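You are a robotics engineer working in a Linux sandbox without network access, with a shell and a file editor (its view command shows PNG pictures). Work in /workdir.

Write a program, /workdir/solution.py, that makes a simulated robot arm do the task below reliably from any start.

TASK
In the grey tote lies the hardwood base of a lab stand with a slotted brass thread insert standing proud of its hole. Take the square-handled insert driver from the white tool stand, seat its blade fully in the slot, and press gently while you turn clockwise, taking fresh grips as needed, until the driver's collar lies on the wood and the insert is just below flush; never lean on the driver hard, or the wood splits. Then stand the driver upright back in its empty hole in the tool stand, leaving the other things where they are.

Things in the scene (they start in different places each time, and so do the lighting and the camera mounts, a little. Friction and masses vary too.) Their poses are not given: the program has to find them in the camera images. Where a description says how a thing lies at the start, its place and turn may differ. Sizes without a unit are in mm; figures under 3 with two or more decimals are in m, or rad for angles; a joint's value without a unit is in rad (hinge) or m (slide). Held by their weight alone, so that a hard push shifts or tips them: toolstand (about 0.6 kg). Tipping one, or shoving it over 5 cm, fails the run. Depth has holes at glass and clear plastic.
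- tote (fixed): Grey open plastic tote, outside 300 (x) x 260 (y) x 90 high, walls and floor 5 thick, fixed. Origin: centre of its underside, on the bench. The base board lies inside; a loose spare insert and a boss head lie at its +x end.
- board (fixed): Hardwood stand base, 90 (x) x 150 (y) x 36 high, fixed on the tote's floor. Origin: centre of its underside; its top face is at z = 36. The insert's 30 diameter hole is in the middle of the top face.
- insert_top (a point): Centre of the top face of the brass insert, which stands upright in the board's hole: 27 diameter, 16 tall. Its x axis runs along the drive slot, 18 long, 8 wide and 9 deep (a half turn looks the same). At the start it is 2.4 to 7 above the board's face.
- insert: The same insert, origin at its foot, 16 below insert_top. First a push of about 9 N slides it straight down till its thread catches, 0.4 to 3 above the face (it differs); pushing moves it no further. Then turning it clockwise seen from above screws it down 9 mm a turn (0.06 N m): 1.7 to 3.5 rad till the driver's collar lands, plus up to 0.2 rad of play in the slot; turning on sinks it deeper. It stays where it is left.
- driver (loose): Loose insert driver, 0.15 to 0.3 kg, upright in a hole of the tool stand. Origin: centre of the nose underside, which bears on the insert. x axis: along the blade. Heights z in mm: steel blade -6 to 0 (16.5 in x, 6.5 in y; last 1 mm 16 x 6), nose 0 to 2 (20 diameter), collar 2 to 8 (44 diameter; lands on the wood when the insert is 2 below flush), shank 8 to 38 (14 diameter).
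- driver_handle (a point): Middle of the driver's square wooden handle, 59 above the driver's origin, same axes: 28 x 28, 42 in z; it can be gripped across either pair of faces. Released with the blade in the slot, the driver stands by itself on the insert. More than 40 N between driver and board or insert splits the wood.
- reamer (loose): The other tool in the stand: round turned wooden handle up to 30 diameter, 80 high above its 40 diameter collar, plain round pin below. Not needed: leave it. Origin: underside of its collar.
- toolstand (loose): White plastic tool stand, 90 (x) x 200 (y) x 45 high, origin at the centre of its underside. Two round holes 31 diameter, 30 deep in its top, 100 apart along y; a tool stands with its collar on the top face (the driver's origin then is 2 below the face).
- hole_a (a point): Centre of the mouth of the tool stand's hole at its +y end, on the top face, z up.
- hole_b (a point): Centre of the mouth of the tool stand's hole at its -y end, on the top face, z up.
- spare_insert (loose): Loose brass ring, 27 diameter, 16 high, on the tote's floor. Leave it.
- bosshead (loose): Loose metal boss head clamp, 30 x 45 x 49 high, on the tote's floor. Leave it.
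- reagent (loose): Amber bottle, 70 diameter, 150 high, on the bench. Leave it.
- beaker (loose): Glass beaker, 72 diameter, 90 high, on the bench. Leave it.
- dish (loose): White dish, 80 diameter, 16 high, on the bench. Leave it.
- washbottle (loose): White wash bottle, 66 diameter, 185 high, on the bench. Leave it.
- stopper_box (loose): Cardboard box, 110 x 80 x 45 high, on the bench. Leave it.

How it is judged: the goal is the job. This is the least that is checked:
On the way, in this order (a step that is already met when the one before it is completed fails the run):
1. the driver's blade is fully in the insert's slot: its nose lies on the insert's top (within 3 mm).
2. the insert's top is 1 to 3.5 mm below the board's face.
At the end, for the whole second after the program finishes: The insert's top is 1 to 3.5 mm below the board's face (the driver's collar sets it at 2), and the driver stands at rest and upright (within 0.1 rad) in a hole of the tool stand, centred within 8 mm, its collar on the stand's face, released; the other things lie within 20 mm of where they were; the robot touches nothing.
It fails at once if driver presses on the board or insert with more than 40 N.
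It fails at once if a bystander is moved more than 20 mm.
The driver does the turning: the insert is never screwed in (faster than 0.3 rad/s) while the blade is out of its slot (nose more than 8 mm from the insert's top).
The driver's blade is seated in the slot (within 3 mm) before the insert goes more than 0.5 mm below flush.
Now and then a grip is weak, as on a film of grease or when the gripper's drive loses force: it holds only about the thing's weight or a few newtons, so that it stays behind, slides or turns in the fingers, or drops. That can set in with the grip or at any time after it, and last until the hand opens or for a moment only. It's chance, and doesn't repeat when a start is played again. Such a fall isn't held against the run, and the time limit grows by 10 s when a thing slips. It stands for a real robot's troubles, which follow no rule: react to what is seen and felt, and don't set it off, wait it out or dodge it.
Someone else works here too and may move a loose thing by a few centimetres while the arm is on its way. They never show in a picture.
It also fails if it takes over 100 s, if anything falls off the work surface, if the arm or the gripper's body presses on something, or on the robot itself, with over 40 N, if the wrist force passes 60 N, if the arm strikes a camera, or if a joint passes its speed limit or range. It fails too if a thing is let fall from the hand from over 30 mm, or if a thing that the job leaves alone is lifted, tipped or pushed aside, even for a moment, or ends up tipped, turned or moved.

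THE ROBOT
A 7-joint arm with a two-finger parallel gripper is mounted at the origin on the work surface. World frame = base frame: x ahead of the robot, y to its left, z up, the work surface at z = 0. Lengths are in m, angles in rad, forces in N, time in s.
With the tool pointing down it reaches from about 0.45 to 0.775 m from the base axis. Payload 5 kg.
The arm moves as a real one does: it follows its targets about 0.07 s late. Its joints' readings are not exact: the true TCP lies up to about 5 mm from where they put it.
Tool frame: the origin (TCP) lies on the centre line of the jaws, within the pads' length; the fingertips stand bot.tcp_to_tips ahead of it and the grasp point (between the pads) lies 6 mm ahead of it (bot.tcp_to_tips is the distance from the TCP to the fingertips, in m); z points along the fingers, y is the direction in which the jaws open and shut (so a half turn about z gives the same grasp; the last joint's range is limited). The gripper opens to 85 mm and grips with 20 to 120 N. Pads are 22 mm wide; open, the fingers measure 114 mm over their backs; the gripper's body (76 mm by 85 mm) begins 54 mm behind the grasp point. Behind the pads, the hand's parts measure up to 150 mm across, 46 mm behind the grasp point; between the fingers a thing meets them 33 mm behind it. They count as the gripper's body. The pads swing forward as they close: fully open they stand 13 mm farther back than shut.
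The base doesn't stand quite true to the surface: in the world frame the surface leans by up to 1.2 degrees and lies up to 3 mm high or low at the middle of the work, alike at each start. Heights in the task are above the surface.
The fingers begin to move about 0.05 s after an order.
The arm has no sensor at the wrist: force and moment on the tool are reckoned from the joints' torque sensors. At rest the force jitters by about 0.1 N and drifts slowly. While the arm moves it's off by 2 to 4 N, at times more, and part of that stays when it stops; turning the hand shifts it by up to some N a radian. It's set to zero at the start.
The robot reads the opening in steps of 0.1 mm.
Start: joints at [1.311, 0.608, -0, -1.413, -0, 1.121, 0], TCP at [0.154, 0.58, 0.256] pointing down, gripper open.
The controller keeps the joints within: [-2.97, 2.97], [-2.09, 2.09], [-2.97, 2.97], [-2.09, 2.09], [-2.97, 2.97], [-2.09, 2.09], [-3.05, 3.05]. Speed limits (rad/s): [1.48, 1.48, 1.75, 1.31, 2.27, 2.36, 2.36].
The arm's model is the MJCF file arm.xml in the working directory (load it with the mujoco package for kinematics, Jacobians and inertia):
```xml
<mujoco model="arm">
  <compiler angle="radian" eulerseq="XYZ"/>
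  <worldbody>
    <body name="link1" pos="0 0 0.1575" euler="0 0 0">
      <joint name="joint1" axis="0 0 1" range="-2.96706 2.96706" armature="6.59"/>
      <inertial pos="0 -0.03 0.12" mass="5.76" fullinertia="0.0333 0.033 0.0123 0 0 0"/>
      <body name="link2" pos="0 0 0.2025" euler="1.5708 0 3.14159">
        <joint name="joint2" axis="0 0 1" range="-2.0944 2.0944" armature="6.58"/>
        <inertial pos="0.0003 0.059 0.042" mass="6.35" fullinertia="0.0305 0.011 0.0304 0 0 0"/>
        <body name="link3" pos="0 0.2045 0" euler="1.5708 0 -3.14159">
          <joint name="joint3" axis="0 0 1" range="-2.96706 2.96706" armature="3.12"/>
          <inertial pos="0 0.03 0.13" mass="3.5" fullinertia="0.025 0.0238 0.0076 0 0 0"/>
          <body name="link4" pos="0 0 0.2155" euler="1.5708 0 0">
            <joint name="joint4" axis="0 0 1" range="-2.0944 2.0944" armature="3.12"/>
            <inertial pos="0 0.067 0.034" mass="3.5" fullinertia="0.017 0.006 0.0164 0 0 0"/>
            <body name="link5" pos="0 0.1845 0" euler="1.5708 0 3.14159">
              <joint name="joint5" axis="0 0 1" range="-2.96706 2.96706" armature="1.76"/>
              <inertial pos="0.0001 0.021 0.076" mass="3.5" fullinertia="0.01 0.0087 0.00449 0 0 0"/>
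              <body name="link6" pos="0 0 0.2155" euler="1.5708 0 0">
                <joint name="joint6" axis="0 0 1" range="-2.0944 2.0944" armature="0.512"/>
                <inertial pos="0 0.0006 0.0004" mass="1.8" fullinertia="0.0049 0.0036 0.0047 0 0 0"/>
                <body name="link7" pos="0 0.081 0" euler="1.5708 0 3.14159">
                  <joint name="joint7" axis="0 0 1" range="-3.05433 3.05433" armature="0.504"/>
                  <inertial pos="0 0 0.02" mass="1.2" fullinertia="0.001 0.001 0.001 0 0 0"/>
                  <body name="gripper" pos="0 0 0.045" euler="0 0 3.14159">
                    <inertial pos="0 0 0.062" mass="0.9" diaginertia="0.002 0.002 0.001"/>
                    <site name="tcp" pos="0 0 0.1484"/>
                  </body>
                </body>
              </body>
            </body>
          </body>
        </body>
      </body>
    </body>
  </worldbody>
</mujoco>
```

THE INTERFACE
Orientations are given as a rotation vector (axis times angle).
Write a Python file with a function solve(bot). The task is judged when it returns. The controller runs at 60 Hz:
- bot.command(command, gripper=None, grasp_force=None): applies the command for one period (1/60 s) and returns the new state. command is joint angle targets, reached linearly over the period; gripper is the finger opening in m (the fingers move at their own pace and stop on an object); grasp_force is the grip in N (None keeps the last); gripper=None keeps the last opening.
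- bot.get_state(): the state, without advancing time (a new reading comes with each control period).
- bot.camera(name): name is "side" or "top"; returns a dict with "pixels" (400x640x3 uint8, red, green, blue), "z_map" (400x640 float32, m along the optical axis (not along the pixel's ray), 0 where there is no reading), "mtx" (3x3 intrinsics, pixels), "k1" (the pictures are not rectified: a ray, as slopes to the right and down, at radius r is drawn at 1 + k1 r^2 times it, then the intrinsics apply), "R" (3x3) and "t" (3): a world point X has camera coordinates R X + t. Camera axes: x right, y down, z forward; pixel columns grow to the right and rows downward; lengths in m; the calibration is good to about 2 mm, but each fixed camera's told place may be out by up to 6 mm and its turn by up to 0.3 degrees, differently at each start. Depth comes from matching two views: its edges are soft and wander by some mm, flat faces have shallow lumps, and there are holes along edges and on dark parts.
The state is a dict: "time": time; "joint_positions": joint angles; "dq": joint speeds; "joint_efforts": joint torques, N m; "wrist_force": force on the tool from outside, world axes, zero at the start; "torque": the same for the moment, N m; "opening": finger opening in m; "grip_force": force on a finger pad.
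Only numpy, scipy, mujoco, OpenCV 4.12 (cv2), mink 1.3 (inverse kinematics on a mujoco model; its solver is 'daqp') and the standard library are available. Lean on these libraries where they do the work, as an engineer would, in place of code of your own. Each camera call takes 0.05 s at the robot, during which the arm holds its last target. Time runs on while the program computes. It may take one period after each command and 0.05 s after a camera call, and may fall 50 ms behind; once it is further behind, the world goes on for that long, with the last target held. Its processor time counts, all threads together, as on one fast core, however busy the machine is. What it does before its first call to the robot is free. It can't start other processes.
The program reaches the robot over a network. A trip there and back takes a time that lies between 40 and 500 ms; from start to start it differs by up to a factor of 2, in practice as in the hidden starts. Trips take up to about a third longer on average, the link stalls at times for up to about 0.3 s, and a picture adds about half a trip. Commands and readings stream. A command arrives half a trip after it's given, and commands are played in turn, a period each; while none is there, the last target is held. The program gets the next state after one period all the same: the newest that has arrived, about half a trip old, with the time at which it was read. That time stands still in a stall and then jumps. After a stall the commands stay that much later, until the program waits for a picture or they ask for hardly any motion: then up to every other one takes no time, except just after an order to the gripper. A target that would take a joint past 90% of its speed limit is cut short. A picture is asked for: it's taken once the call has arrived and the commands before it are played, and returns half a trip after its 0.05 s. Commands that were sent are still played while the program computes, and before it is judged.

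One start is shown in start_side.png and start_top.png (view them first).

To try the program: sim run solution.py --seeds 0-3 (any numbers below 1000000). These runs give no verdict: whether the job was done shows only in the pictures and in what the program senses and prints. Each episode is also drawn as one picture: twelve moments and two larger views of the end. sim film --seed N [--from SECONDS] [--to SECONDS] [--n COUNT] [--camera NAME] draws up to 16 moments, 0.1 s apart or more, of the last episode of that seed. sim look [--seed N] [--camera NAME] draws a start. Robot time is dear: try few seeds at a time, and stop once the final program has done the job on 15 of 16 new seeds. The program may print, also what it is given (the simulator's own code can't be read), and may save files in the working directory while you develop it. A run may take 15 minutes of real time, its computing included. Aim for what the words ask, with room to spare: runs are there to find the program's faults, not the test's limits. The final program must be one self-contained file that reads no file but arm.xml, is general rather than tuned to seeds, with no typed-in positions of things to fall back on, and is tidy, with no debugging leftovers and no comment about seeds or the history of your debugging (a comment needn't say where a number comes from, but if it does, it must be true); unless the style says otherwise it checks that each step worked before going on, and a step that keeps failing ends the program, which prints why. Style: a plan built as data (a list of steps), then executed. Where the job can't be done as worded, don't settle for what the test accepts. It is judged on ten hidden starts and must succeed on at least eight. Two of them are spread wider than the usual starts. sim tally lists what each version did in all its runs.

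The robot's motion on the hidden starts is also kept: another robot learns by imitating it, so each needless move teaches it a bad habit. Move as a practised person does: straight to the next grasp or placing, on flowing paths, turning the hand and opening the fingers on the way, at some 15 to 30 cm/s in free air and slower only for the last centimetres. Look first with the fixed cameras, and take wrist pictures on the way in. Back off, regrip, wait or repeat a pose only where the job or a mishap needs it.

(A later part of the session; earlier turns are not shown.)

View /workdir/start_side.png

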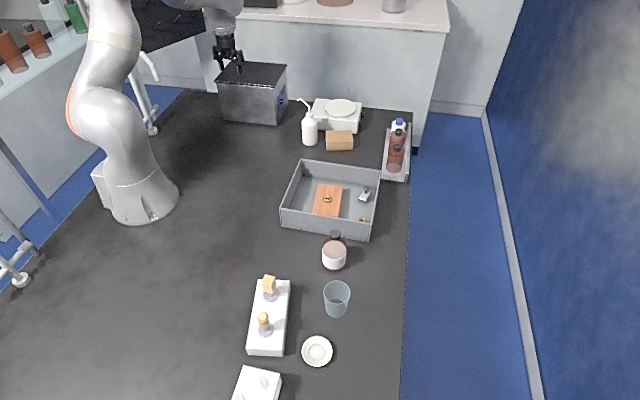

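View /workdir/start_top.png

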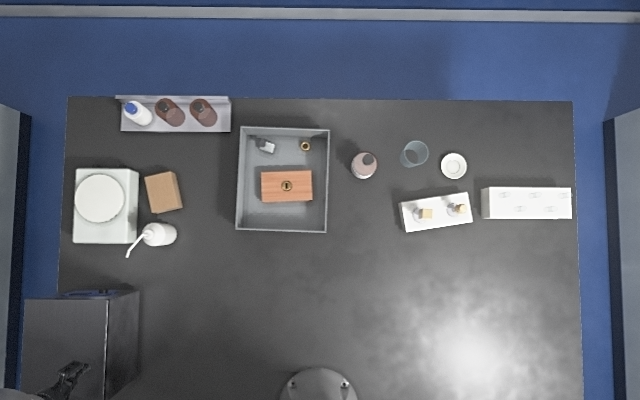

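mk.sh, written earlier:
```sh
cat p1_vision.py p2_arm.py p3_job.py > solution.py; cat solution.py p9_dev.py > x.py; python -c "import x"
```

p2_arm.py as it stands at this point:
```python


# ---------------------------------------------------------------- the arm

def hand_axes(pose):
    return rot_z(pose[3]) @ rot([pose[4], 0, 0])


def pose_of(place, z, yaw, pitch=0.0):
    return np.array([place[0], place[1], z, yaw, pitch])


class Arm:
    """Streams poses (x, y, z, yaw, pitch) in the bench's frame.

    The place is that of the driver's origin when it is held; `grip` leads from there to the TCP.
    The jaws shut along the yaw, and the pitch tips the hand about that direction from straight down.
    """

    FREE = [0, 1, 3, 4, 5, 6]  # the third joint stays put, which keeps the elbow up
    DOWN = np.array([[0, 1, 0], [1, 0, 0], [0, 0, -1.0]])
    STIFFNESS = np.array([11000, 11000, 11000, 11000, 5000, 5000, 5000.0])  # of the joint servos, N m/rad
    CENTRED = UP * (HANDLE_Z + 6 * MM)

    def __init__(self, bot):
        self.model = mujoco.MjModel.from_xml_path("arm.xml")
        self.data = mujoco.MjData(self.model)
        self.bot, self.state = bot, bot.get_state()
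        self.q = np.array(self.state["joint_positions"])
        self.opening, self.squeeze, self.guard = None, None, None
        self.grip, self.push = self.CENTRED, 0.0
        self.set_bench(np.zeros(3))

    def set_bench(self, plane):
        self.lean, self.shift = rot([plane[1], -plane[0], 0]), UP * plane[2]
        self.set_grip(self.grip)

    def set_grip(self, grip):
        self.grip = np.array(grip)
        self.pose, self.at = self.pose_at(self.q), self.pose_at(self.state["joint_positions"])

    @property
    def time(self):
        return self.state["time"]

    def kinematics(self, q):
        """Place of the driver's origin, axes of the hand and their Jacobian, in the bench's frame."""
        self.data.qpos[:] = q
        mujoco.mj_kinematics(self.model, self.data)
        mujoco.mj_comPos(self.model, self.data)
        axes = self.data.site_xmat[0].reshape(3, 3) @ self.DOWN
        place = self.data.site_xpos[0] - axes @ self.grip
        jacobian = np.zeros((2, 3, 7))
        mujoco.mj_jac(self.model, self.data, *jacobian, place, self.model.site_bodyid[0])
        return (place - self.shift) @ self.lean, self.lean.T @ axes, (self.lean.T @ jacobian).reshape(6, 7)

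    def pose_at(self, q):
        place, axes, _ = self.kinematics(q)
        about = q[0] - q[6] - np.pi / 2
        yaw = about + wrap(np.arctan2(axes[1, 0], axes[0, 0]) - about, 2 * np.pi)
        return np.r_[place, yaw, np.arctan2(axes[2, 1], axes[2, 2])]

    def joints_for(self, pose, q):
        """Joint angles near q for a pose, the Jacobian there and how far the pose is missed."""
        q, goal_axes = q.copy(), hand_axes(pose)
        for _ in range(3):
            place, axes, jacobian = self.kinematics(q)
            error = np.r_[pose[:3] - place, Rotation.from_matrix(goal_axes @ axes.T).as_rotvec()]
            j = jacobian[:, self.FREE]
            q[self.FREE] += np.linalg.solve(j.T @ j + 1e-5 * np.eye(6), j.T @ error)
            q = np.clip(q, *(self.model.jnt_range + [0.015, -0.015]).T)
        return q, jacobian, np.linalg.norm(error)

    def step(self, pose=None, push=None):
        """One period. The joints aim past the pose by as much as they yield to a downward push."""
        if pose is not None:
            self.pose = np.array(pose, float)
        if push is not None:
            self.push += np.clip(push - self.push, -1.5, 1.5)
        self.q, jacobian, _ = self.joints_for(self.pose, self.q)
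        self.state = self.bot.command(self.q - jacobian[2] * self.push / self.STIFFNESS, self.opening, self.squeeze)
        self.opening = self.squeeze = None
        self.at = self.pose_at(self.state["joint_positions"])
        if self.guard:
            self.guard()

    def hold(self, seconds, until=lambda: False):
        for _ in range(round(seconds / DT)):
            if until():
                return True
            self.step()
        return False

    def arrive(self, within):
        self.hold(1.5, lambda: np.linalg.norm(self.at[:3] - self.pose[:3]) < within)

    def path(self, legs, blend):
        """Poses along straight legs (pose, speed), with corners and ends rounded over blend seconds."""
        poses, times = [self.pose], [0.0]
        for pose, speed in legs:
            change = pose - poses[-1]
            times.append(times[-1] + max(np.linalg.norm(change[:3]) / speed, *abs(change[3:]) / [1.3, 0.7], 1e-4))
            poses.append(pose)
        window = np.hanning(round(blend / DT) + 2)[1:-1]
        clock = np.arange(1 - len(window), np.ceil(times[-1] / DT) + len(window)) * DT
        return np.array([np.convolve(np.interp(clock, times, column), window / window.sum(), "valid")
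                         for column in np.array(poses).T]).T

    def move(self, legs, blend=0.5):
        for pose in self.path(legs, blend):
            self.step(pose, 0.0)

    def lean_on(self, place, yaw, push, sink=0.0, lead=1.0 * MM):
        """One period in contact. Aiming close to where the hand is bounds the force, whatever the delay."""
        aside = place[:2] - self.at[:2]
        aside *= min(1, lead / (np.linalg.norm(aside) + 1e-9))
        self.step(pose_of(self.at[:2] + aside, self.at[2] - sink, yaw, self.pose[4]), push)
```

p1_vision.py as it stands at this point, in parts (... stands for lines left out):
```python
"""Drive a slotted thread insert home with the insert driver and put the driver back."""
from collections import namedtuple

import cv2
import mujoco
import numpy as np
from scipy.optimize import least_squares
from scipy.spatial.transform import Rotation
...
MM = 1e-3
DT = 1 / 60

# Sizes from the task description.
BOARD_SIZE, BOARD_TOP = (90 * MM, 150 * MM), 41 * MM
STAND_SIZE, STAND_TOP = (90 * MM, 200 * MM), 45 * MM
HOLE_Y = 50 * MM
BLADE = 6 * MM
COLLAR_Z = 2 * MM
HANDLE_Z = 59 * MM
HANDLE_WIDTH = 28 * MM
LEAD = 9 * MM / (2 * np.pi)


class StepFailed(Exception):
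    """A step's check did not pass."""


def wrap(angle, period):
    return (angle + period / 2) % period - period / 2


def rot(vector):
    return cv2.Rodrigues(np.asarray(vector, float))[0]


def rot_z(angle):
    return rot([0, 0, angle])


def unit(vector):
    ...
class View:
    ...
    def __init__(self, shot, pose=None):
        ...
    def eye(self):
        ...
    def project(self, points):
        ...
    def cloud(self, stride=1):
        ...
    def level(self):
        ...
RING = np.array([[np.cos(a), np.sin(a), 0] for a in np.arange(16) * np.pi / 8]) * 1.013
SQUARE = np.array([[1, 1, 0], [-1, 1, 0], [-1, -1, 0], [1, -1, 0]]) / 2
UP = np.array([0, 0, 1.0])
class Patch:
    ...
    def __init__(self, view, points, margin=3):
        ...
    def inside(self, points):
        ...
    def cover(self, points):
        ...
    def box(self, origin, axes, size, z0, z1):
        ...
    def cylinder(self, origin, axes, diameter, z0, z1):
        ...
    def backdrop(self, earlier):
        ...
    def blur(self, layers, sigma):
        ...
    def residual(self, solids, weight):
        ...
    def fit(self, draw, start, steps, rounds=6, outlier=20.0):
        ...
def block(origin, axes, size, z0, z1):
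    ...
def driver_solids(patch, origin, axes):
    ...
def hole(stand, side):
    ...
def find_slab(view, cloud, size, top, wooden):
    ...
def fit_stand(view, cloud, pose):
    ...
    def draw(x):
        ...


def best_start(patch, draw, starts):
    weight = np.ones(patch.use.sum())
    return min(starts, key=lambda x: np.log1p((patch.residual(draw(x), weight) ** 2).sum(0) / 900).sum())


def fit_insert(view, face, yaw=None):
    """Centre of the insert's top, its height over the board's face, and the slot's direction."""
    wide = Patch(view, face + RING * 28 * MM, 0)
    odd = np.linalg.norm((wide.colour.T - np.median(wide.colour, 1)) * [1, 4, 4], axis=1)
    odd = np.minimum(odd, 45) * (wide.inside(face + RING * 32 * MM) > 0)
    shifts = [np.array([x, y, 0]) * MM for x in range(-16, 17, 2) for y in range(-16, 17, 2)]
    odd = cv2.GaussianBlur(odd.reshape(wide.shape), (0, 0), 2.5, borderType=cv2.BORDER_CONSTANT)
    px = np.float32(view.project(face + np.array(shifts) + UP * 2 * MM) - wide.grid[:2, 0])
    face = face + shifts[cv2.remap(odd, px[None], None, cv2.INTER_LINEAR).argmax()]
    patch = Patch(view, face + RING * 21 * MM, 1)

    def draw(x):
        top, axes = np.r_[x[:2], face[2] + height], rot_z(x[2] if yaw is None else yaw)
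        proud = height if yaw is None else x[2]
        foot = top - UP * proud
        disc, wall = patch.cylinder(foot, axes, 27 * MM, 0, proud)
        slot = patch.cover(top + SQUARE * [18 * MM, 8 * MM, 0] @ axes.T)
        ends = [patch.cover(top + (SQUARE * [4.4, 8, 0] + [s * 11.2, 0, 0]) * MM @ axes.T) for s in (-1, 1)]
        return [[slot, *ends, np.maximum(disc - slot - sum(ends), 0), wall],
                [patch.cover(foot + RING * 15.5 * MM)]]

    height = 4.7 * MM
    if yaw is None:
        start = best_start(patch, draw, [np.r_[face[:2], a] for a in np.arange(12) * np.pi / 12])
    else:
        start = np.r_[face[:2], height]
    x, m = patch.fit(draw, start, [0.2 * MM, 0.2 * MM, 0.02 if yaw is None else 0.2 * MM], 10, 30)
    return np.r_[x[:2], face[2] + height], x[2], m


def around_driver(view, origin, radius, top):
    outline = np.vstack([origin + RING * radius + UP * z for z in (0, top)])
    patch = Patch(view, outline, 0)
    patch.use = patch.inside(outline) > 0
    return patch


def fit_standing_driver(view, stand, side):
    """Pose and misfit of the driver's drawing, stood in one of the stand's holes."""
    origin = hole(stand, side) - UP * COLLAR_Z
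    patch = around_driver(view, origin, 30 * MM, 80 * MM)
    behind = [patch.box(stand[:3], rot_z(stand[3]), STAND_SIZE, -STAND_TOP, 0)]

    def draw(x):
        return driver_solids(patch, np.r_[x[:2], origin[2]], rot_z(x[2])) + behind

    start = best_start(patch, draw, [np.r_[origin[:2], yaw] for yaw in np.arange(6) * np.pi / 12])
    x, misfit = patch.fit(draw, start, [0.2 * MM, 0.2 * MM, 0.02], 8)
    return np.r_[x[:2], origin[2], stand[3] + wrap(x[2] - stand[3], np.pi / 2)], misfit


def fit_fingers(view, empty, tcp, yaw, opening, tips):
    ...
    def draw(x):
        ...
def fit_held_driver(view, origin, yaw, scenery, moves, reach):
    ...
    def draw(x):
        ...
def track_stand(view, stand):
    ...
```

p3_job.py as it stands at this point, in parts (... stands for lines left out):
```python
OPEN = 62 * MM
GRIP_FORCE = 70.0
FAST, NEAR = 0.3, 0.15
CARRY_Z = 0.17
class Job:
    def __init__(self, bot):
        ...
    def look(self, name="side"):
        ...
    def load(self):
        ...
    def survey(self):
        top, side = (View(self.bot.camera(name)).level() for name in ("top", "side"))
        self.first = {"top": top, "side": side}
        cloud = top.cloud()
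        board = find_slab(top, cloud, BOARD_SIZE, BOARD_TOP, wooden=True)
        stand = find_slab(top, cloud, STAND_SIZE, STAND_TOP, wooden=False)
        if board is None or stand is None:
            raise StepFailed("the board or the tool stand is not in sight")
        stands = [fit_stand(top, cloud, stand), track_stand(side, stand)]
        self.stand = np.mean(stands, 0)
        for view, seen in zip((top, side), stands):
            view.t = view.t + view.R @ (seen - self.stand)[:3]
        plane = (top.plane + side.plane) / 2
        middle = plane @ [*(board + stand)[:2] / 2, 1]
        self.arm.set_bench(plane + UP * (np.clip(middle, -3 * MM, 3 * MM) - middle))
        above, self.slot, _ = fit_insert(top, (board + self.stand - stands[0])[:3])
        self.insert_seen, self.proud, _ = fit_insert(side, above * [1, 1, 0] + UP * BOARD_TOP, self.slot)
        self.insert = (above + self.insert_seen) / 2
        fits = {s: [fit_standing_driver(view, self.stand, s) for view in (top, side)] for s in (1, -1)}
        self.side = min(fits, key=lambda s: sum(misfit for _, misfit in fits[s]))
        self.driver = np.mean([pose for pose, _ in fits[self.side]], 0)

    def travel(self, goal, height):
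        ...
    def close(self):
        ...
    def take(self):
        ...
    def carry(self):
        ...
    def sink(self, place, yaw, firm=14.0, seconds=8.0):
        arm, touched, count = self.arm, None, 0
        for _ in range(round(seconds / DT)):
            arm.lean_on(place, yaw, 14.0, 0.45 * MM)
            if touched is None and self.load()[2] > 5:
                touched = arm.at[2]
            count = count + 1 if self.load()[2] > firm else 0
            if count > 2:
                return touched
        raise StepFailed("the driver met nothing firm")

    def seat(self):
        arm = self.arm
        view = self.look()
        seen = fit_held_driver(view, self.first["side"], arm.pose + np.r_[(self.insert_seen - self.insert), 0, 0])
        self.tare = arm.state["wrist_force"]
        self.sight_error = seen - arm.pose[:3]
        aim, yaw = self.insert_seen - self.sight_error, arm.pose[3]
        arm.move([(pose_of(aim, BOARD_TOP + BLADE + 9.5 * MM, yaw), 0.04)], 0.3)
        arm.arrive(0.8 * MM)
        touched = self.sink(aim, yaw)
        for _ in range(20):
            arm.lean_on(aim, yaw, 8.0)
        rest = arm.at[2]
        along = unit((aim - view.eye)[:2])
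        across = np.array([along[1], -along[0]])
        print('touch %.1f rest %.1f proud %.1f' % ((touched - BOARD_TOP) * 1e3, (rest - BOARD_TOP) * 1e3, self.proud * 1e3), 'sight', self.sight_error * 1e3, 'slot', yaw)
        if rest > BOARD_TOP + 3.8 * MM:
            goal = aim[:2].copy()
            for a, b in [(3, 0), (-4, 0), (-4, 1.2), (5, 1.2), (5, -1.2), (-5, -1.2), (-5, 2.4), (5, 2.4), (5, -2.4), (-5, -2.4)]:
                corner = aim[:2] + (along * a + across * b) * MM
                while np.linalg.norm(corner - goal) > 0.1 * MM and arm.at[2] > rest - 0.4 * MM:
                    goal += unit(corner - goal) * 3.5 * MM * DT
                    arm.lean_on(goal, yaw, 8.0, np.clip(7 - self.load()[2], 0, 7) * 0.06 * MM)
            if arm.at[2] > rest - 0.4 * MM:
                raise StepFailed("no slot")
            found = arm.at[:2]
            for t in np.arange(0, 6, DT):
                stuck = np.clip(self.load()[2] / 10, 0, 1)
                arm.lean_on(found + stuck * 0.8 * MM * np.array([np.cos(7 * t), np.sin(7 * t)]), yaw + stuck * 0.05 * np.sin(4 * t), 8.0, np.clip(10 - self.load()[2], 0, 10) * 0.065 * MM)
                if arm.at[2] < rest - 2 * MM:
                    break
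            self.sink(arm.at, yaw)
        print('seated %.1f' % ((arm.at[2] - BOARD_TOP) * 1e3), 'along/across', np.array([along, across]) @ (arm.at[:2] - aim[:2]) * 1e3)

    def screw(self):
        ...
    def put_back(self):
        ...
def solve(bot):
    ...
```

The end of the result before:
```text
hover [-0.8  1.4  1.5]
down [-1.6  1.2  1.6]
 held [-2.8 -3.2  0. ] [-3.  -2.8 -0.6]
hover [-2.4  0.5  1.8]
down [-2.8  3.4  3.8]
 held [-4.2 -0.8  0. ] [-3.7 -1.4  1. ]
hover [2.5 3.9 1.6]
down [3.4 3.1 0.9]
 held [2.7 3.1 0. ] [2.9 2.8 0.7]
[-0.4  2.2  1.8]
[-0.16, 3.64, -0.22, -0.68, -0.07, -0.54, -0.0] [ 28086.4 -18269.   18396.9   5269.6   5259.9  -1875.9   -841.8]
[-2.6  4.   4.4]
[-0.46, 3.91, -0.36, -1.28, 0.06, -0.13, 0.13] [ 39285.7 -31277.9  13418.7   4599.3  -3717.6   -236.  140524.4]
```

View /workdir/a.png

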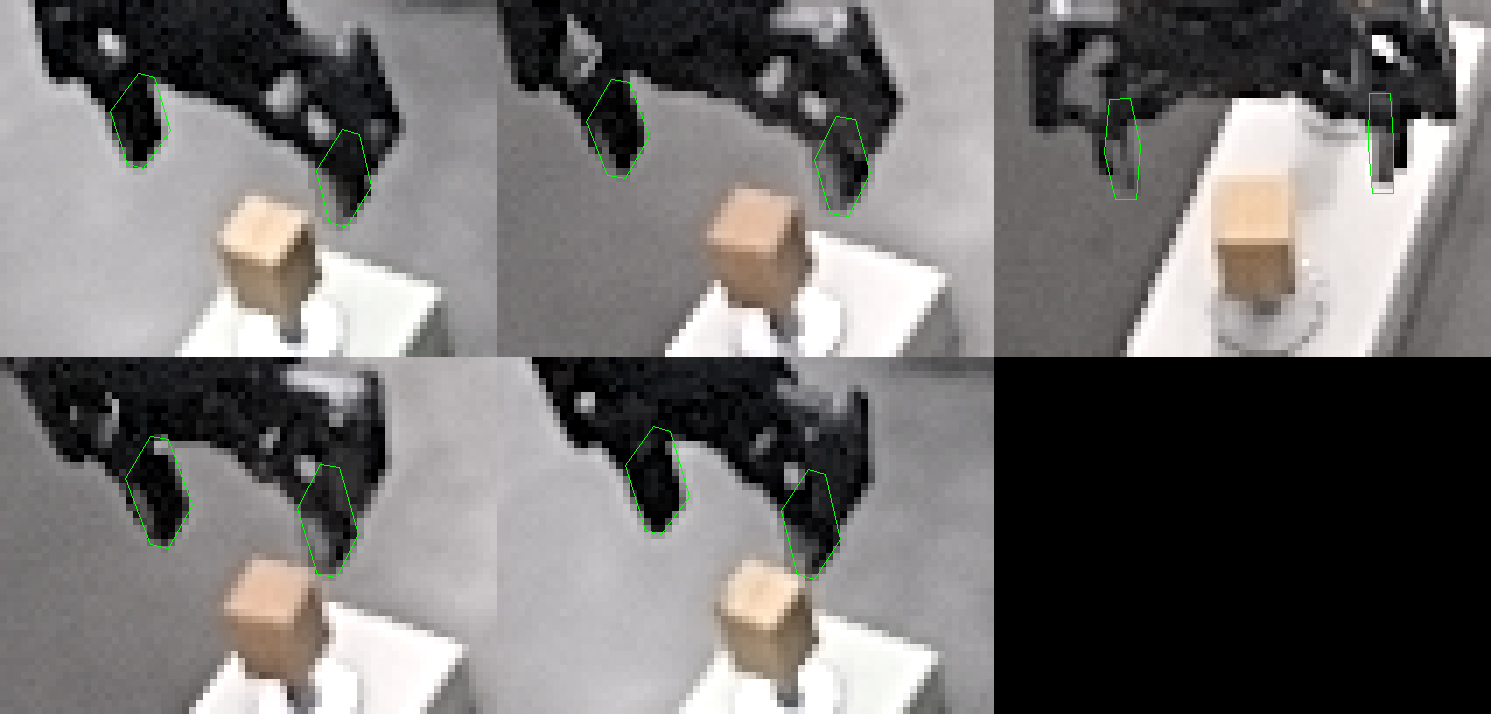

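```bash
cd /workdir; export OMP_NUM_THREADS=1 OPENBLAS_NUM_THREADS=1
python - <<'E'
s=open('p2_arm.py').read()
s=s.replace("[11000, 11000, 11000, 11000, 5000, 5000, 5000.0])  # of the joint servos, N m/rad","[12000, 12000, 10000, 10000, 4000, 4000, 4000.0])  # of the joint servos, roughly; N m/rad")
s=s.replace('''    def step(self''','''    @staticmethod
    def yaw_for(place, yaw, near):
        """Of the yaws half a turn apart that the wrist can take at this place, the one closest to near."""
        straight = np.arctan2(place[1], place[0]) - np.pi / 2
        options = straight + wrap(yaw - straight, np.pi) + np.pi * np.array([-1, 0, 1])
        return min(options[abs(options - straight) < 2.95], key=lambda option: abs(option - near))

    def step(self''')
s=s.replace('''    def lean_on(self, place, yaw, push, sink=0.0, lead=1.0 * MM):''','''    def lean_on(self, place, yaw, push, sink=0.0):''').replace("min(1, lead /","min(1, 0.9 * MM /")
s=s.replace("self.lean,","self.slope,").replace("self.lean.T","self.slope.T")
open('p2_arm.py','w').write(s)

s=open('p1_vision.py').read()
s=s.replace('''    """A step's check did not pass."""
''','''    """A step's check did not pass."""


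class Slipped(StepFailed):
    """The grip gave way; the driver is still between the fingers."""


class Astray(StepFailed):
    """The driver is neither in the hand nor known to stand in its hole."""
''')
a=s.index('def fit_insert');b=s.index('def around_driver')
s=s[:a]+'''def spot_insert(view, face):
    """The place near this point of the board's face that looks least like wood."""
    patch = Patch(view, face + RING * 28 * MM, 0)
    odd = np.linalg.norm((patch.colour.T - np.median(patch.colour, 1)) * [1, 4, 4], axis=1)
    odd = np.minimum(odd, 45) * (patch.inside(face + RING * 32 * MM) > 0)
    odd = cv2.GaussianBlur(odd.reshape(patch.shape), (0, 0), 2.5, borderType=cv2.BORDER_CONSTANT)
    places = face + np.array([[x, y, 0] for x in range(-16, 17, 2) for y in range(-16, 17, 2)]) * MM
    px = np.float32(view.project(places + UP * 2 * MM) - patch.grid[:2, 0])
    return places[cv2.remap(odd, px[None], None, cv2.INTER_LINEAR).argmax()]


def fit_insert(view, near, slot=None):
    """Centre of the insert's top, taken to be of middling height, and the direction of its slot.

    The third fitted parameter is that direction or, where it is given, the height of the insert's wall.
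    """
    face = spot_insert(view, np.r_[near[:2], BOARD_TOP])
    patch = Patch(view, face + RING * 21 * MM, 1)

    def draw(x):
        top = np.r_[x[:2], BOARD_TOP + INSERT_PROUD]
        axes, height = (rot_z(x[2]), INSERT_PROUD) if slot is None else (rot_z(slot), x[2])
        disc, wall = patch.cylinder(top, axes, 27 * MM, -height, 0)
        parts = [patch.cover(top + (SQUARE * [length, 8, 0] + [at, 0, 0]) * MM @ axes.T)
                 for length, at in ((18, 0), (4.4, 11.2), (4.4, -11.2))]
        return [parts + [np.maximum(disc - sum(parts), 0), wall], [patch.cover(top - UP * height + RING * 15.5 * MM)]]

    thirds = np.arange(12) * np.pi / 12 if slot is None else [INSERT_PROUD]
    start = best_start(patch, draw, [np.r_[face[:2], third] for third in thirds])
    x, _ = patch.fit(draw, start, [0.2 * MM, 0.2 * MM, 0.02 if slot is None else 0.2 * MM], 10, 30)
    return np.r_[x[:2], BOARD_TOP + INSERT_PROUD], x[2] if slot is None else slot


def stand_solids(patch, stand):
    return [patch.box(stand[:3], rot_z(stand[3]), STAND_SIZE, -STAND_TOP, 0)]


'''+s[b:]
s=s.replace("behind = [patch.box(stand[:3], rot_z(stand[3]), STAND_SIZE, -STAND_TOP, 0)]","behind = stand_solids(patch, stand)")
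s=s.replace("BLADE = 6 * MM\n","INSERT_PROUD = 4.7 * MM\nBLADE = 6 * MM\n")
s+='''

def driver_distance(points, handle, axis):
    """Signed distances of points from the driver's handle and from its steel parts, taken as cylinders."""
    along = (points - handle) @ axis
    aside = np.linalg.norm(points - handle - np.outer(along, axis), axis=1)

    def cylinder(radius, z0, z1):
        a, b = aside - radius * MM, abs(along + HANDLE_Z - (z0 + z1) / 2 * MM) - (z1 - z0) / 2 * MM
        return np.minimum(np.maximum(a, b), 0) + np.hypot(np.maximum(a, 0), np.maximum(b, 0))

    return cylinder(15, 38, 80), np.minimum(cylinder(22, 2, 8), cylinder(7, -6, 38))


def find_loose_driver(views, earlier, stand, reamer_side):
    """Middle of the handle and axis of a driver in any pose, from what has risen since the earlier views."""
    found = []
    for view, before in zip(views, earlier):
        cloud = view.cloud()
        rise = cv2.medianBlur(np.float32(np.nan_to_num(cloud[..., 2] - before.cloud()[..., 2])), 3)
        local = (cloud - stand[:3]) @ rot_z(stand[3])
        over_stand = (abs(local[..., :2]) < np.array(STAND_SIZE) / 2 + 6 * MM).all(-1)
        reamer = np.linalg.norm(local[..., :2] - [0, reamer_side * HOLE_Y], axis=-1) < 23 * MM
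        new = np.where(over_stand, local[..., 2], rise) > 8 * MM
        new &= ~reamer & (cloud[..., 2] > 0) & (cloud[..., 2] < 0.145) & (np.linalg.norm(cloud[..., :2], axis=-1) > 0.25)
        new = cv2.morphologyEx(np.uint8(new), cv2.MORPH_OPEN, np.ones((3, 3))) > 0
        found.append(np.c_[cloud[new], (view.ycc[..., 1] - view.ycc[..., 2])[new]])
    found = np.vstack(found)
    wood = found[found[:, 3] > 18, :3]
    wood = wood[::len(wood) // 400 + 1]
    neighbours = np.linalg.norm(wood[:, None] - wood, axis=2) < 28 * MM
    if neighbours.sum(1).max(initial=0) < 30:
        raise StepFailed("the driver is nowhere to be seen")
    middle = wood[neighbours[neighbours.sum(1).argmax()]].mean(0) - UP * 10 * MM
    found = found[np.linalg.norm(found[:, :3] - middle, axis=1) < 80 * MM]

    def axis_of(x):
        return np.array([np.sin(x[3]) * np.cos(x[4]), np.sin(x[3]) * np.sin(x[4]), np.cos(x[3])])

    def misfit(x):
        handle, steel = driver_distance(found[:, :3], middle + x[:3] * MM, axis_of(x))
        return np.where(found[:, 3] > 18, handle, np.minimum(abs(steel), abs(handle) + 2 * MM)) / MM

    starts = [np.array([0, 0, 0, tilt, turn]) for tilt in (0.3, 1.0, 1.65, 2.2) for turn in np.arange(12) * np.pi / 6]
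    starts.sort(key=lambda x: np.log1p((misfit(x) / 3) ** 2).sum())
    best = min((least_squares(misfit, x, loss="cauchy", f_scale=3, x_scale=[1, 1, 1, 0.03, 0.03], max_nfev=25)
                for x in starts[:4]), key=lambda fit: fit.cost)
    return middle + best.x[:3] * MM, axis_of(best.x)
'''
open('p1_vision.py','w').write(s)
E
cat > p3_job.py <<'E'


# ---------------------------------------------------------------- the job

OPEN = 62 * MM
GRIP_FORCE, HARD_GRIP = 70.0, 120.0
FAST, NEAR = 0.3, 0.15                 # speeds in free air and close to things
CARRY_Z = 0.175                        # the blade clears the reamer and the reagent bottle
HOVER = 62 * MM                        # the open fingers clear the handles
STANDING_Z = STAND_TOP - COLLAR_Z      # the driver's origin in the stand
LANDED_Z = BOARD_TOP - COLLAR_Z        # and with its collar on the wood
IN_SLOT_Z = BOARD_TOP + 3.8 * MM       # a blade that rests on top of the insert holds it higher than this
FINGER_GIVE = MM / 60                  # how far the fingers yield lengthwise per newton
TURN_LIMIT = 2.9                       # of the last joint

# Corners of the search for the slot, in mm along and across the side camera's line of sight.
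SEARCH = [(2.5, 0), (-3.5, 0), (-3.5, 1.1), (4.5, 1.1), (4.5, -1.1), (-5, -1.1)]
WIDER_SEARCH = [(-6, 0), (-6, 2.2), (6, 2.2), (6, -2.2), (-6, -2.2)]


class Job:
    """What is known of the scene, and the steps that the plan is made of."""

    def __init__(self, bot):
        self.bot, self.arm = bot, Arm(bot)
        self.first = {}                # the pictures of the undisturbed scene
        self.stand = self.side = self.driver = self.insert = self.slot = None
        self.hand_seen = np.zeros(3)   # where the side camera sees the hand, less where the joints put it
        self.blade = 0.0               # angle from the jaws to the blade
        self.held_pitch = 0.0          # the hand's pitch at which the driver in it is upright
        self.grip_trusted = False      # whether the driver's height in the hand is known
        self.slot_below = IN_SLOT_Z
        self.searches = 0
        self.screwed = 0.0             # angle through which the driver has followed the thread
        self.tare = np.zeros(3)
        self.weak_readings = 0

    # -------- sensing

    def look(self, name="side"):
        self.arm.arrive(1.5 * MM)
        return View(self.bot.camera(name), (self.first[name].R, self.first[name].t))

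    def load(self):
        return self.arm.state["wrist_force"] - self.tare

    def still_held(self):
        if self.arm.state["opening"] < 22 * MM:
            raise Astray("the driver has left the fingers")

    def firmly_held(self):
        self.still_held()
        state = self.arm.state
        weak = state["grip_force"] < 0.75 * GRIP_FORCE or state["opening"] > HANDLE_WIDTH + 1.5 * MM
        self.weak_readings = self.weak_readings + 1 if weak else 0
        if self.weak_readings > 1:
            raise Slipped("the grip has gone weak")

    def driver_in_hole(self, view):
        """Update the stand's and the driver's poses from a side view; False if the driver is not in its hole."""
        self.stand = track_stand(view, self.stand)
        seen, _ = fit_standing_driver(view, self.stand, self.side)
        top = np.linalg.norm(view.cloud() - (seen[:3] + UP * 80 * MM), axis=-1) < 12 * MM
        if top.sum() < 20 or np.linalg.norm(seen[:2] - hole(self.stand, self.side)[:2]) > 7 * MM:
            return False
        self.driver = np.r_[seen[:3], self.driver[3] + wrap(seen[3] - self.driver[3], np.pi / 2)]
        return True

    # -------- moves

    def travel(self, goal, height=CARRY_Z):
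        """Up, round the robot's base at this height, and down to the goal, in one sweep."""
        start = self.arm.pose
        length = np.linalg.norm(goal[:2] - start[:2])
        if length < 30 * MM and abs(goal[4] - start[4]) < 0.1:
            self.arm.move([(pose_of(start, max(start[2], goal[2]), *start[3:]), 0.1), (goal, NEAR)], 0.35)
            return
        legs = [(pose_of(start, max(start[2], height - 30 * MM), *start[3:]), 0.2)]
        ramp = min(50 * MM / (length + MM), 0.4)
        inner = min(np.hypot(*start[:2]), np.hypot(*goal[:2]), 0.46)
        for share in np.linspace(ramp, 1 - ramp, 12):
            pose = start + (goal - start) * share
            pose[:2] *= max(1, inner / np.hypot(*pose[:2]))
            legs.append((pose_of(pose, height, *pose[3:]), FAST))
        self.arm.move(legs + [(pose_of(goal, max(goal[2], height - 30 * MM), *goal[3:]), FAST), (goal, 0.18)])

    def close(self):
        """Shut the fingers softly on the handle, tighten them, and check the grip."""
        arm = self.arm
        arm.squeeze = 20.0
        for opening in np.arange(arm.state["opening"], 20 * MM, -0.08 * DT):
            arm.opening = opening
            arm.step()
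        arm.opening = 0.0
        for force in np.linspace(20, GRIP_FORCE, 6):
            arm.squeeze = force
            arm.step()
        arm.hold(1.2, lambda: arm.state["grip_force"] > 0.85 * GRIP_FORCE)
        self.weak_readings = 0
        return arm.state["grip_force"] > 0.85 * GRIP_FORCE and abs(arm.state["opening"] - HANDLE_WIDTH) < 1.5 * MM

    def release(self, opening=OPEN):
        arm = self.arm
        arm.guard, arm.opening = None, opening
        while arm.push:
            arm.step(push=0.0)
        if not arm.hold(2.0, lambda: arm.state["opening"] > min(opening - 2 * MM, 42 * MM)):
            raise StepFailed("the fingers do not open")

    def grasp(self):
        """Grip the handle, afresh if the grip is weak."""
        for _ in range(3):
            if self.close():
                self.arm.guard = self.firmly_held
                return
            self.still_held()
            self.release(44 * MM)
        raise Astray("the fingers get no firm grip")

    def press(self, place, yaw, firm, floor):
        """Go down gently until the driver stands still under a load of firm newtons."""
        arm, trail, touched = self.arm, [], False
        for _ in range(round(12 / DT)):
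            load = self.load()[2]
            touched = touched or load > 5
            arm.lean_on(place, yaw, firm + 5 if touched and load > 3 else 20.0)
            trail.append((arm.at[2] + load * FINGER_GIVE, load))
            heights, loads = np.array(trail[-10:]).T
            if len(trail) >= 10 and loads[-4:].min() > firm and heights[0] - heights[-1] < 0.1 * MM:
                return
            if arm.at[2] < floor:
                raise Slipped("the driver slides in the fingers")
        raise StepFailed("the driver met nothing firm")

    # -------- steps

    def survey(self):
        """Find the bench, the stand, the driver and the insert, and bring both cameras into one frame."""
        top, side = (View(self.bot.camera(name)).level() for name in ("top", "side"))
        self.first = {"top": top, "side": side}
        cloud = top.cloud()
        board = find_slab(top, cloud, BOARD_SIZE, BOARD_TOP, wooden=True)
        stand = find_slab(top, cloud, STAND_SIZE, STAND_TOP, wooden=False)
        if board is None or stand is None:
            raise StepFailed("the board or the tool stand is not in sight")
        stands = [fit_stand(top, cloud, stand), track_stand(side, stand)]
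        self.stand = np.mean(stands, 0)
        for view, seen in zip((top, side), stands):
            view.t = view.t + view.R @ (seen - self.stand)[:3]
        plane = (top.plane + side.plane) / 2
        middle = plane @ [*(board + stand)[:2] / 2, 1]
        self.arm.set_bench(plane + UP * (np.clip(middle, -3 * MM, 3 * MM) - middle))
        self.insert, self.slot = fit_insert(side, *fit_insert(top, board + self.stand - stands[0]))
        fits = {s: [fit_standing_driver(view, self.stand, s) for view in (top, side)] for s in (1, -1)}
        self.side = min(fits, key=lambda s: sum(misfit for _, misfit in fits[s]))
        self.driver = fits[self.side][1][0]

    def take(self):
        """Hover over the driver, see where it and the fingers are now, go down and grip."""
        arm = self.arm
        arm.guard, arm.opening = None, OPEN
        yaw = arm.yaw_for(self.driver, self.driver[3], arm.pose[3])
        self.travel(pose_of(self.driver[:3] - self.hand_seen, STANDING_Z + HOVER, yaw), max(arm.pose[2], 0.13))
        view, expected = self.look(), self.driver
        if not self.driver_in_hole(view):
            raise Astray("the driver is not in its hole")
        tcp = arm.pose[:3] + hand_axes(arm.pose) @ arm.grip
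        seen, ray = fit_fingers(view, self.first["side"], tcp, yaw, OPEN, self.bot.tcp_to_tips - 6 * MM), tcp - view.eye
        weights = np.array([1, 1, 4])  # heights are known better than places
        self.hand_seen = np.clip(seen - ray * (seen @ (weights * ray)) / (ray @ (weights * ray)), -10 * MM, 10 * MM) * [1, 1, 0]
        arm.set_grip(arm.CENTRED)
        place, yaw = self.driver[:3] - self.hand_seen, yaw + self.driver[3] - expected[3]
        yaw = arm.yaw_for(place, yaw, yaw)
        print('#take moved', (self.driver - expected) * 1e3, 'hand', self.hand_seen * 1e3)
        arm.move([(pose_of(place, arm.pose[2] - 8 * MM, yaw), 0.12), (pose_of(place, STANDING_Z, yaw), 0.1)], 0.35)
        self.grasp()
        self.held_pitch, self.grip_trusted = 0.0, True

    def carry(self):
        """Bring the blade over the slot, with the wrist wound back for the turn."""
        place = self.insert - self.hand_seen
        self.travel(pose_of(place, BOARD_TOP + BLADE + 20 * MM, self.arm.yaw_for(place, self.slot - self.blade, np.pi)))

    def seat(self):
        """Line the blade up by sight, push the insert down to its thread, and feel for the slot if need be."""
        arm, yaw = self.arm, self.arm.pose[3]
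        view = self.look()
        self.tare = arm.state["wrist_force"]
        seen = fit_held_driver(view, arm.pose[:3] + self.hand_seen, yaw,
                               lambda patch: [patch.backdrop(self.first["side"])], np.eye(3)[:2], 15 * MM)
        aim = (arm.pose[:3] + self.insert - seen)[:2]
        print('#seat corr', (aim - arm.pose[:2]) * 1e3, 'yaw %.2f' % yaw)
        if np.linalg.norm(aim - arm.pose[:2]) > 14 * MM:
            raise Slipped("the driver is not where it was in the fingers")
        arm.move([(pose_of(aim, BOARD_TOP + BLADE + 11 * MM, yaw), 0.05),
                  (pose_of(aim, BOARD_TOP + BLADE + 7 * MM, yaw), 0.02)], 0.25)
        arm.arrive(0.8 * MM)
        self.press(aim, yaw, 12.0, LANDED_Z - 4 * MM)
        print('#rest %.1f' % ((arm.at[2] - BOARD_TOP) * 1e3))
        along = unit(aim - view.eye[:2])
        if arm.at[2] > self.slot_below - self.screwed * LEAD:
            self.feel_for_slot(aim, yaw, along)
        print('#seated %.1f' % ((arm.at[2] - BOARD_TOP) * 1e3), 'along/across', np.array([along, [along[1], -along[0]]]) @ (arm.at[:2] - aim) * 1e3, 't', arm.time)

    def feel_for_slot(self, aim, yaw, along):
        """Slide the blade lightly over the insert until it drops in."""
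        arm, goal = self.arm, aim.copy()
        top = arm.at[2] + self.load()[2] * FINGER_GIVE
        corners = aim + np.array(SEARCH + WIDER_SEARCH * (self.searches > 1)) @ [along, [along[1], -along[0]]] * MM
        self.searches += 1
        walls = clock = 0
        for leg, corner in enumerate(corners):
            while np.linalg.norm(corner - goal) > 0.1 * MM:
                heading, load = unit(corner - goal), self.load()[2]
                goal += heading * 3.2 * MM * DT * (np.linalg.norm(goal - arm.at[:2]) < 1.5 * MM)
                clock += DT * (leg > 1)
                arm.lean_on(goal, yaw + 0.07 * np.sin(9 * clock), 7.0 + 1.5 * np.clip(6 - load, 0, 6))
                if arm.at[2] + max(load, 0) * FINGER_GIVE < top - 0.55 * MM:
                    self.ease_in(top, yaw)
                    return
                if (goal - arm.at[:2]) @ heading > 1.3 * MM and self.load()[:2] @ heading < -6:
                    walls += 1
                    goal = arm.at[:2].copy()
                    break
            if leg == 1 and walls == 2 and top < BOARD_TOP + 6 * MM:
                return  # hemmed in on both sides: the blade is in the slot already
        self.blade = np.pi / 2 - self.blade  # the square handle does not show which way the blade lies
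        raise StepFailed("the blade does not find the slot")

    def ease_in(self, top, yaw):
        """Wiggle the blade, whose tip has entered the slot, wherever it catches, and push it home."""
        arm, entry = self.arm, self.arm.at[:2]
        for t in np.arange(0, 5, DT):
            caught = np.clip(self.load()[2] / 10, 0, 1)
            wiggle = caught * (0.6 + 0.2 * t)
            arm.lean_on(entry + wiggle * MM * np.array([np.cos(7 * t), np.sin(7 * t)]),
                        yaw + wiggle * 0.1 * np.sin(4 * t), 20 - 12 * caught)
            if arm.at[2] < top - 2.5 * MM:
                self.press(arm.at, arm.at[3], 12.0, top - 8.5 * MM)
                if arm.at[2] < top - 4.5 * MM:
                    return
        raise StepFailed("the blade sticks in the mouth of the slot")

    def screw(self):
        """Turn, taking a fresh grip when the wrist runs out or the grip gives, until the collar lands."""
        arm = self.arm
        for _ in range(6):
            self.engaged = arm.at.copy()
            try:
                if self.turn():
                    break
                back = np.pi / 2
            except Slipped:
                back = 0.0
            self.regrip(back)
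        else:
            raise StepFailed("the collar does not land")
        self.slot = arm.at[3] + self.blade
        print('#screwed %.2f z %.1f' % (self.screwed, (arm.at[2] - BOARD_TOP) * 1e3), arm.grip * 1e3)
        if self.screwed < 1.0:
            self.slot_below = min(self.slot_below, arm.at[2] - 2 * MM)
            self.slot = self.engaged[3] + self.blade
            raise StepFailed("the insert does not go down as the driver turns")

    def turn(self):
        """Turn clockwise, following the insert down. True when the collar has landed, False at the wrist's limit.

        The driver's height above the thread's helix rises while the play is taken up, is level while the
        driver follows the insert, and rises again once the collar lies on the wood.
        """
        arm, yaw, rate = self.arm, self.arm.pose[3], 0.0
        trail, level, before, offset = [], None, self.screwed, arm.grip[1]
        for _ in range(round(20 / DT)):
            at = arm.at
            trail.append([*(at[:3] + hand_axes(at) @ arm.grip)[:2], at[3], at[2] + self.load()[2] * FINGER_GIVE - LEAD * at[3]])
            log = np.array(trail)
            tcp, yaws, above = log[:, :2], log[:, 2], log[:, 3]
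            now, then = above[-6:].mean(), above[yaws > at[3] + 0.2][-12:]
            if len(then) and abs(now - then.mean()) < 0.08 * MM:
                level, self.engaged = min(now, then.mean()), at.copy()
                self.screwed = before + yaws[0] - at[3] - (level - above[0]) / LEAD
            if level is not None and now < level - 0.5 * MM:
                raise Slipped("the driver slides in the fingers")
            if level is None:
                landed = now > above[:6].mean() + 0.65 * MM
            else:
                landed = now > level + (0.17 if self.screwed > 1.3 else 0.6) * MM
            wanted = 0.0 if landed or arm.q[6] > TURN_LIMIT else 0.9 if self.screwed < 1.2 else 0.6
            rate += np.clip(wanted - rate, -6 * DT, 2.5 * DT)
            if rate <= 0 and abs(at[3] - yaw) < 0.03:
                return landed
            yaw = max(yaw - rate * DT, at[3] - 0.25)
            arm.lean_on(at, yaw, 8.0, LEAD * min(at[3] - yaw, 0.15))
            # The driver sits off centre along the pads by the radius of the circle that the hand is led round.
            pads = np.c_[-np.sin(yaws), np.cos(yaws)]
            pads -= pads.mean(0)
            arm.set_grip([0, ((pads * tcp).sum() + 0.5 * offset) / ((pads ** 2).sum() + 0.5), arm.grip[2]])
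        raise StepFailed("the driver does not turn")

    def regrip(self, back):
        """Leave the driver standing in the slot, turn the hand back by this angle and grip again."""
        arm = self.arm
        print('#regrip', back, arm.time)
        place, yaw = (arm.at, arm.at[3]) if back else (self.engaged, self.engaged[3])
        self.release(54 * MM if back else 40 * MM)
        arm.set_grip(arm.CENTRED)
        arm.move([(pose_of(place, place[2] + 0.2 * MM, yaw + back), 0.03)], 0.3)
        arm.hold(1.0, lambda: abs(arm.at[3] - arm.pose[3]) < 0.1)
        self.blade = (self.blade + back) % np.pi
        self.grasp()

    def put_back(self):
        """Carry the driver to its hole, line it up by sight, set it down by feel and let go."""
        arm, pitch = self.arm, self.held_pitch
        self.still_held()
        if not self.grip_trusted:
            arm.guard, arm.squeeze = self.still_held, HARD_GRIP
        mouth = hole(self.stand, self.side) - self.hand_seen
        yaw = self.tilted_yaw(mouth, pitch) if pitch else arm.yaw_for(mouth, self.stand[3], arm.pose[3])
        slack = 0 if self.grip_trusted else 25 * MM
        self.travel(pose_of(mouth, STANDING_Z + 30 * MM + slack, yaw, pitch))
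        view = self.look()
        self.tare = arm.state["wrist_force"]
        before = self.stand
        self.stand = track_stand(view, self.stand)
        mouth = hole(self.stand, self.side)
        expected = seen = arm.pose[:3] + self.hand_seen
        if not pitch:
            moves = np.eye(3)[:2] if self.grip_trusted else np.array([unit(np.cross(mouth - view.eye, UP)), UP])
            seen = fit_held_driver(
                view, expected - UP * slack / 2, yaw,
                lambda patch: [[patch.cover(mouth + RING * 15.5 * MM)]] + stand_solids(patch, self.stand),
                moves, max(slack, 10 * MM))
            arm.set_grip(arm.grip + UP * (expected - seen)[2])
        place = arm.pose[:3] + mouth - seen
        print('#put moved', (self.stand - before) * 1e3, 'corr', (seen - expected) * 1e3)
        margin = 3 * MM if self.grip_trusted else 12 * MM
        arm.move([(pose_of(place, STANDING_Z + margin + 15 * MM, yaw, pitch), 0.1),
                  (pose_of(place, STANDING_Z + margin, yaw, pitch), 0.04)], 0.3)
        arm.arrive(0.8 * MM)
        try:
            self.press(place, yaw, 4.0, STANDING_Z - margin)
        except Slipped:
            pass  # its tip is in the hole, and the next look shows whether it stands there
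        print('#down at %.1f' % (arm.at[2] * 1e3))
        self.driver = np.r_[mouth[:2], STANDING_Z, yaw]
        self.release()
        away = arm.pose[:3] + hand_axes(arm.pose)[:, 2] * HOVER
        arm.move([(pose_of(away, away[2], yaw, pitch), NEAR)], 0.4)

    def inspect(self):
        if not self.driver_in_hole(self.look()):
            raise Astray("the driver does not stand in its hole")
        print('#final', (self.driver[:3] - hole(self.stand, self.side)) * 1e3)

#RETRIEVE

# ---------------------------------------------------------------- the plan

Step = namedtuple("Step", "name action remedies")
TRIES = 4

# A step's remedies name, for each kind of failure, the steps that are done in its place.
STEPS = {step.name: step for step in [
    Step("survey", Job.survey, {}),
    Step("take", Job.take, {Astray: ["retrieve", "take"]}),
    Step("carry", Job.carry, {Astray: ["retrieve", "take", "carry"],
                              Slipped: ["put back", "take", "carry"]}),
    Step("seat", Job.seat, {Astray: ["retrieve", "take", "carry", "seat"],
                            Slipped: ["tighten", "put back", "take", "carry", "seat"],
                            StepFailed: ["carry", "seat"]}),
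    Step("screw", Job.screw, {Astray: ["retrieve", "take", "carry", "seat", "screw"],
                              StepFailed: ["carry", "seat", "screw"]}),
    Step("put back", Job.put_back, {Astray: ["retrieve"], Slipped: ["tighten", "put back"]}),
    Step("inspect", Job.inspect, {Astray: ["retrieve", "inspect"]}),
    Step("tighten", Job.tighten, {Astray: []}),
    Step("retrieve", Job.retrieve, {}),
]}
PLAN = ["survey", "take", "carry", "seat", "screw", "put back", "inspect"]


def solve(bot):
    job, todo, failures = Job(bot), list(PLAN), Counter()
    while todo:
        step = STEPS[todo.pop(0)]
        try:
            step.action(job)
        except StepFailed as why:
            failures[step.name] += 1
            print(f"{job.arm.time:.1f} s, {step.name}: {why}")
            if failures[step.name] == TRIES:
                print(f"Giving up: the step '{step.name}' has failed {TRIES} times.")
                return
            job.grip_trusted &= type(why) is StepFailed
            todo = step.remedies.get(type(why), [step.name]) + todo
    print("Done: the collar landed on the wood, and the driver stands in its hole.")
E
cat > /tmp/r.py <<'E'
    # -------- after a mishap

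    def tighten(self):
        """Renew a grip that has slipped, if the insert bears the driver meanwhile."""
        arm = self.arm
        arm.guard = None
        if np.linalg.norm(arm.pose[:3] - self.insert) < 25 * MM:
            self.release(33 * MM)
            self.grasp()

    def tilted_yaw(self, place, pitch):
        """Yaw for a tipped hand over the stand: it comes in from the side, away from the reamer."""
        options = []
        for yaw in np.arange(-5.0, 1.8, 0.1):
            pose = pose_of(place, STANDING_Z, yaw, pitch)
            towards_reamer = hand_axes(pose)[:, 2] @ rot_z(self.stand[3]) @ [0, -self.side, 0]
            if towards_reamer < 0.3:
                options.append((abs(yaw - self.arm.pose[3]), yaw, pose))
        for _, yaw, pose in sorted(options, key=lambda option: option[0])[::3]:
            if self.arm.can_reach(pose):
                return yaw
        raise StepFailed("the arm cannot stand the driver up from this grip")

    def retrieve(self):
        """Find a driver that has got away and, unless it is there already, stand it in its hole."""
        arm = self.arm
        self.release()
        arm.set_grip(arm.CENTRED)
        if np.linalg.norm(arm.pose[:2] - self.stand[:2]) < 0.2 and self.driver_in_hole(self.look()):
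            return
        bearing = np.arctan2(arm.pose[1], arm.pose[0])
        bearing += 0.75 if bearing < -0.15 else -0.75
        lookout = 0.55 * np.array([np.cos(bearing), np.sin(bearing)])
        self.travel(pose_of(lookout, 0.2, arm.yaw_for(lookout, arm.pose[3], arm.pose[3])), 0.2)
        views = [self.look(name) for name in self.first]
        if self.driver_in_hole(views[1]):
            return
        handle, axis = find_loose_driver(views, self.first.values(), self.stand, -self.side)
        print('#loose', handle * 1e3, axis * 100)
        raise SystemExit

E
python - <<'E'
s=open('p3_job.py').read().replace("#RETRIEVE\n",open('/tmp/r.py').read());open('p3_job.py','w').write(s)
E
sed -i 's/import namedtuple/import Counter, namedtuple/' p1_vision.py
sh mk.sh;  sim run x.py --seeds 2-5 | tee out.txt
```

```text
seed 2: ran (29.78 s, 0.13 s of it while the program computed)
  peaks (forces smoothed over 0.04 s; joint_speed as a share of its limit): {'wrist_N': 16.79, 'joint_speed': 0.62}
  printed:
    #take moved [-0.1 -0.1  0.   6.9] hand [3.5 3.3 0. ]
    #seat corr [ 2.8 -0.3] yaw -0.01
    #rest 1.1
    #seated 1.1 along/across [ 0.4 -0.3] t 16.1833
    #screwed 2.82 z -2.8 [ 0.  2. 65.]
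    #put moved [0.3 0.1 0.  1.3] corr [1.4 2.9 0. ]
    #down at 43.3
    #final [-1.5 -0.6 -2. ]
    Done: the collar landed on the wood, and the driver stands in its hole.
    data/r_17192424.pkl
seed 3: ran (23.96 s, 0.2 s of it while the program computed)
  peaks (forces smoothed over 0.04 s; joint_speed as a share of its limit): {'wrist_N': 21.78, 'joint_speed': 0.63}
  printed:
    #take moved [ 0.1 -0.2  0.  -3.9] hand [ 6.  -0.4 -0. ]
    #seat corr [7.8 3.4] yaw -0.76
    #rest 2.1
    #seated 2.1 along/across [ 0.1 -0.4] t 13.35
    #screwed 2.02 z -0.7 [ 0.  1. 65.]
    #put moved [-1.8  0.3  0.  13.9] corr [-8.5  0.6  0. ]
    #down at 43.3
    #final [ 0.2  1.1 -2. ]
    Done: the collar landed on the wood, and the driver stands in its hole.
    data/r_17185966.pkl
seed 4: ran (26.24 s, 0.22 s of it while the program computed)
  peaks (forces smoothed over 0.04 s; joint_speed as a share of its limit): {'wrist_N': 18.67, 'joint_speed': 0.55}
  printed:
    #take moved [ 0.3 -0.1  0.  30.2] hand [-5.9  3.   0. ]
    #seat corr [ 4.6 -2.8] yaw 0.33
    #rest 8.3
    #seated 2.4 along/across [ 2.5 -1.2] t 14.025
    #screwed 3.06 z -1.9 [ 0.  -0.1 65. ]
    #put moved [ 0.3 -0.1  0.   4. ] corr [-0.7  1.1  0. ]
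    #down at 43.4
    #final [-0.8 -0.4 -2. ]
    Done: the collar landed on the wood, and the driver stands in its hole.
    data/r_17189381.pkl
seed 5: ran (26.39 s, 0.23 s of it while the program computed)
  peaks (forces smoothed over 0.04 s; joint_speed as a share of its limit): {'wrist_N': 16.55, 'joint_speed': 0.54}
  printed:
    #take moved [-0.   0.   0.  -1.1] hand [-4.7  0.4  0. ]
    #seat corr [1.3 3.7] yaw -0.29
    #rest 0.6
    #seated 0.6 along/across [ 0.2 -0.1] t 14.4167
    #screwed 2.45 z -2.8 [ 0.   0.8 65. ]
    #put moved [-0.1  0.2  0.  -1.9] corr [-0.1  0.9  0. ]
    #down at 43.3
    #final [-0.2  0.6 -2. ]
    Done: the collar landed on the wood, and the driver stands in its hole.
    data/r_17188639.pkl
seed 2 drawn, picture: /workdir/pics/film_18_2.png
seed 3 drawn, picture: /workdir/pics/film_18_3.png
seed 4 drawn, picture: /workdir/pics/film_18_4.png
seed 5 drawn, picture: /workdir/pics/film_18_5.png
4 run
```

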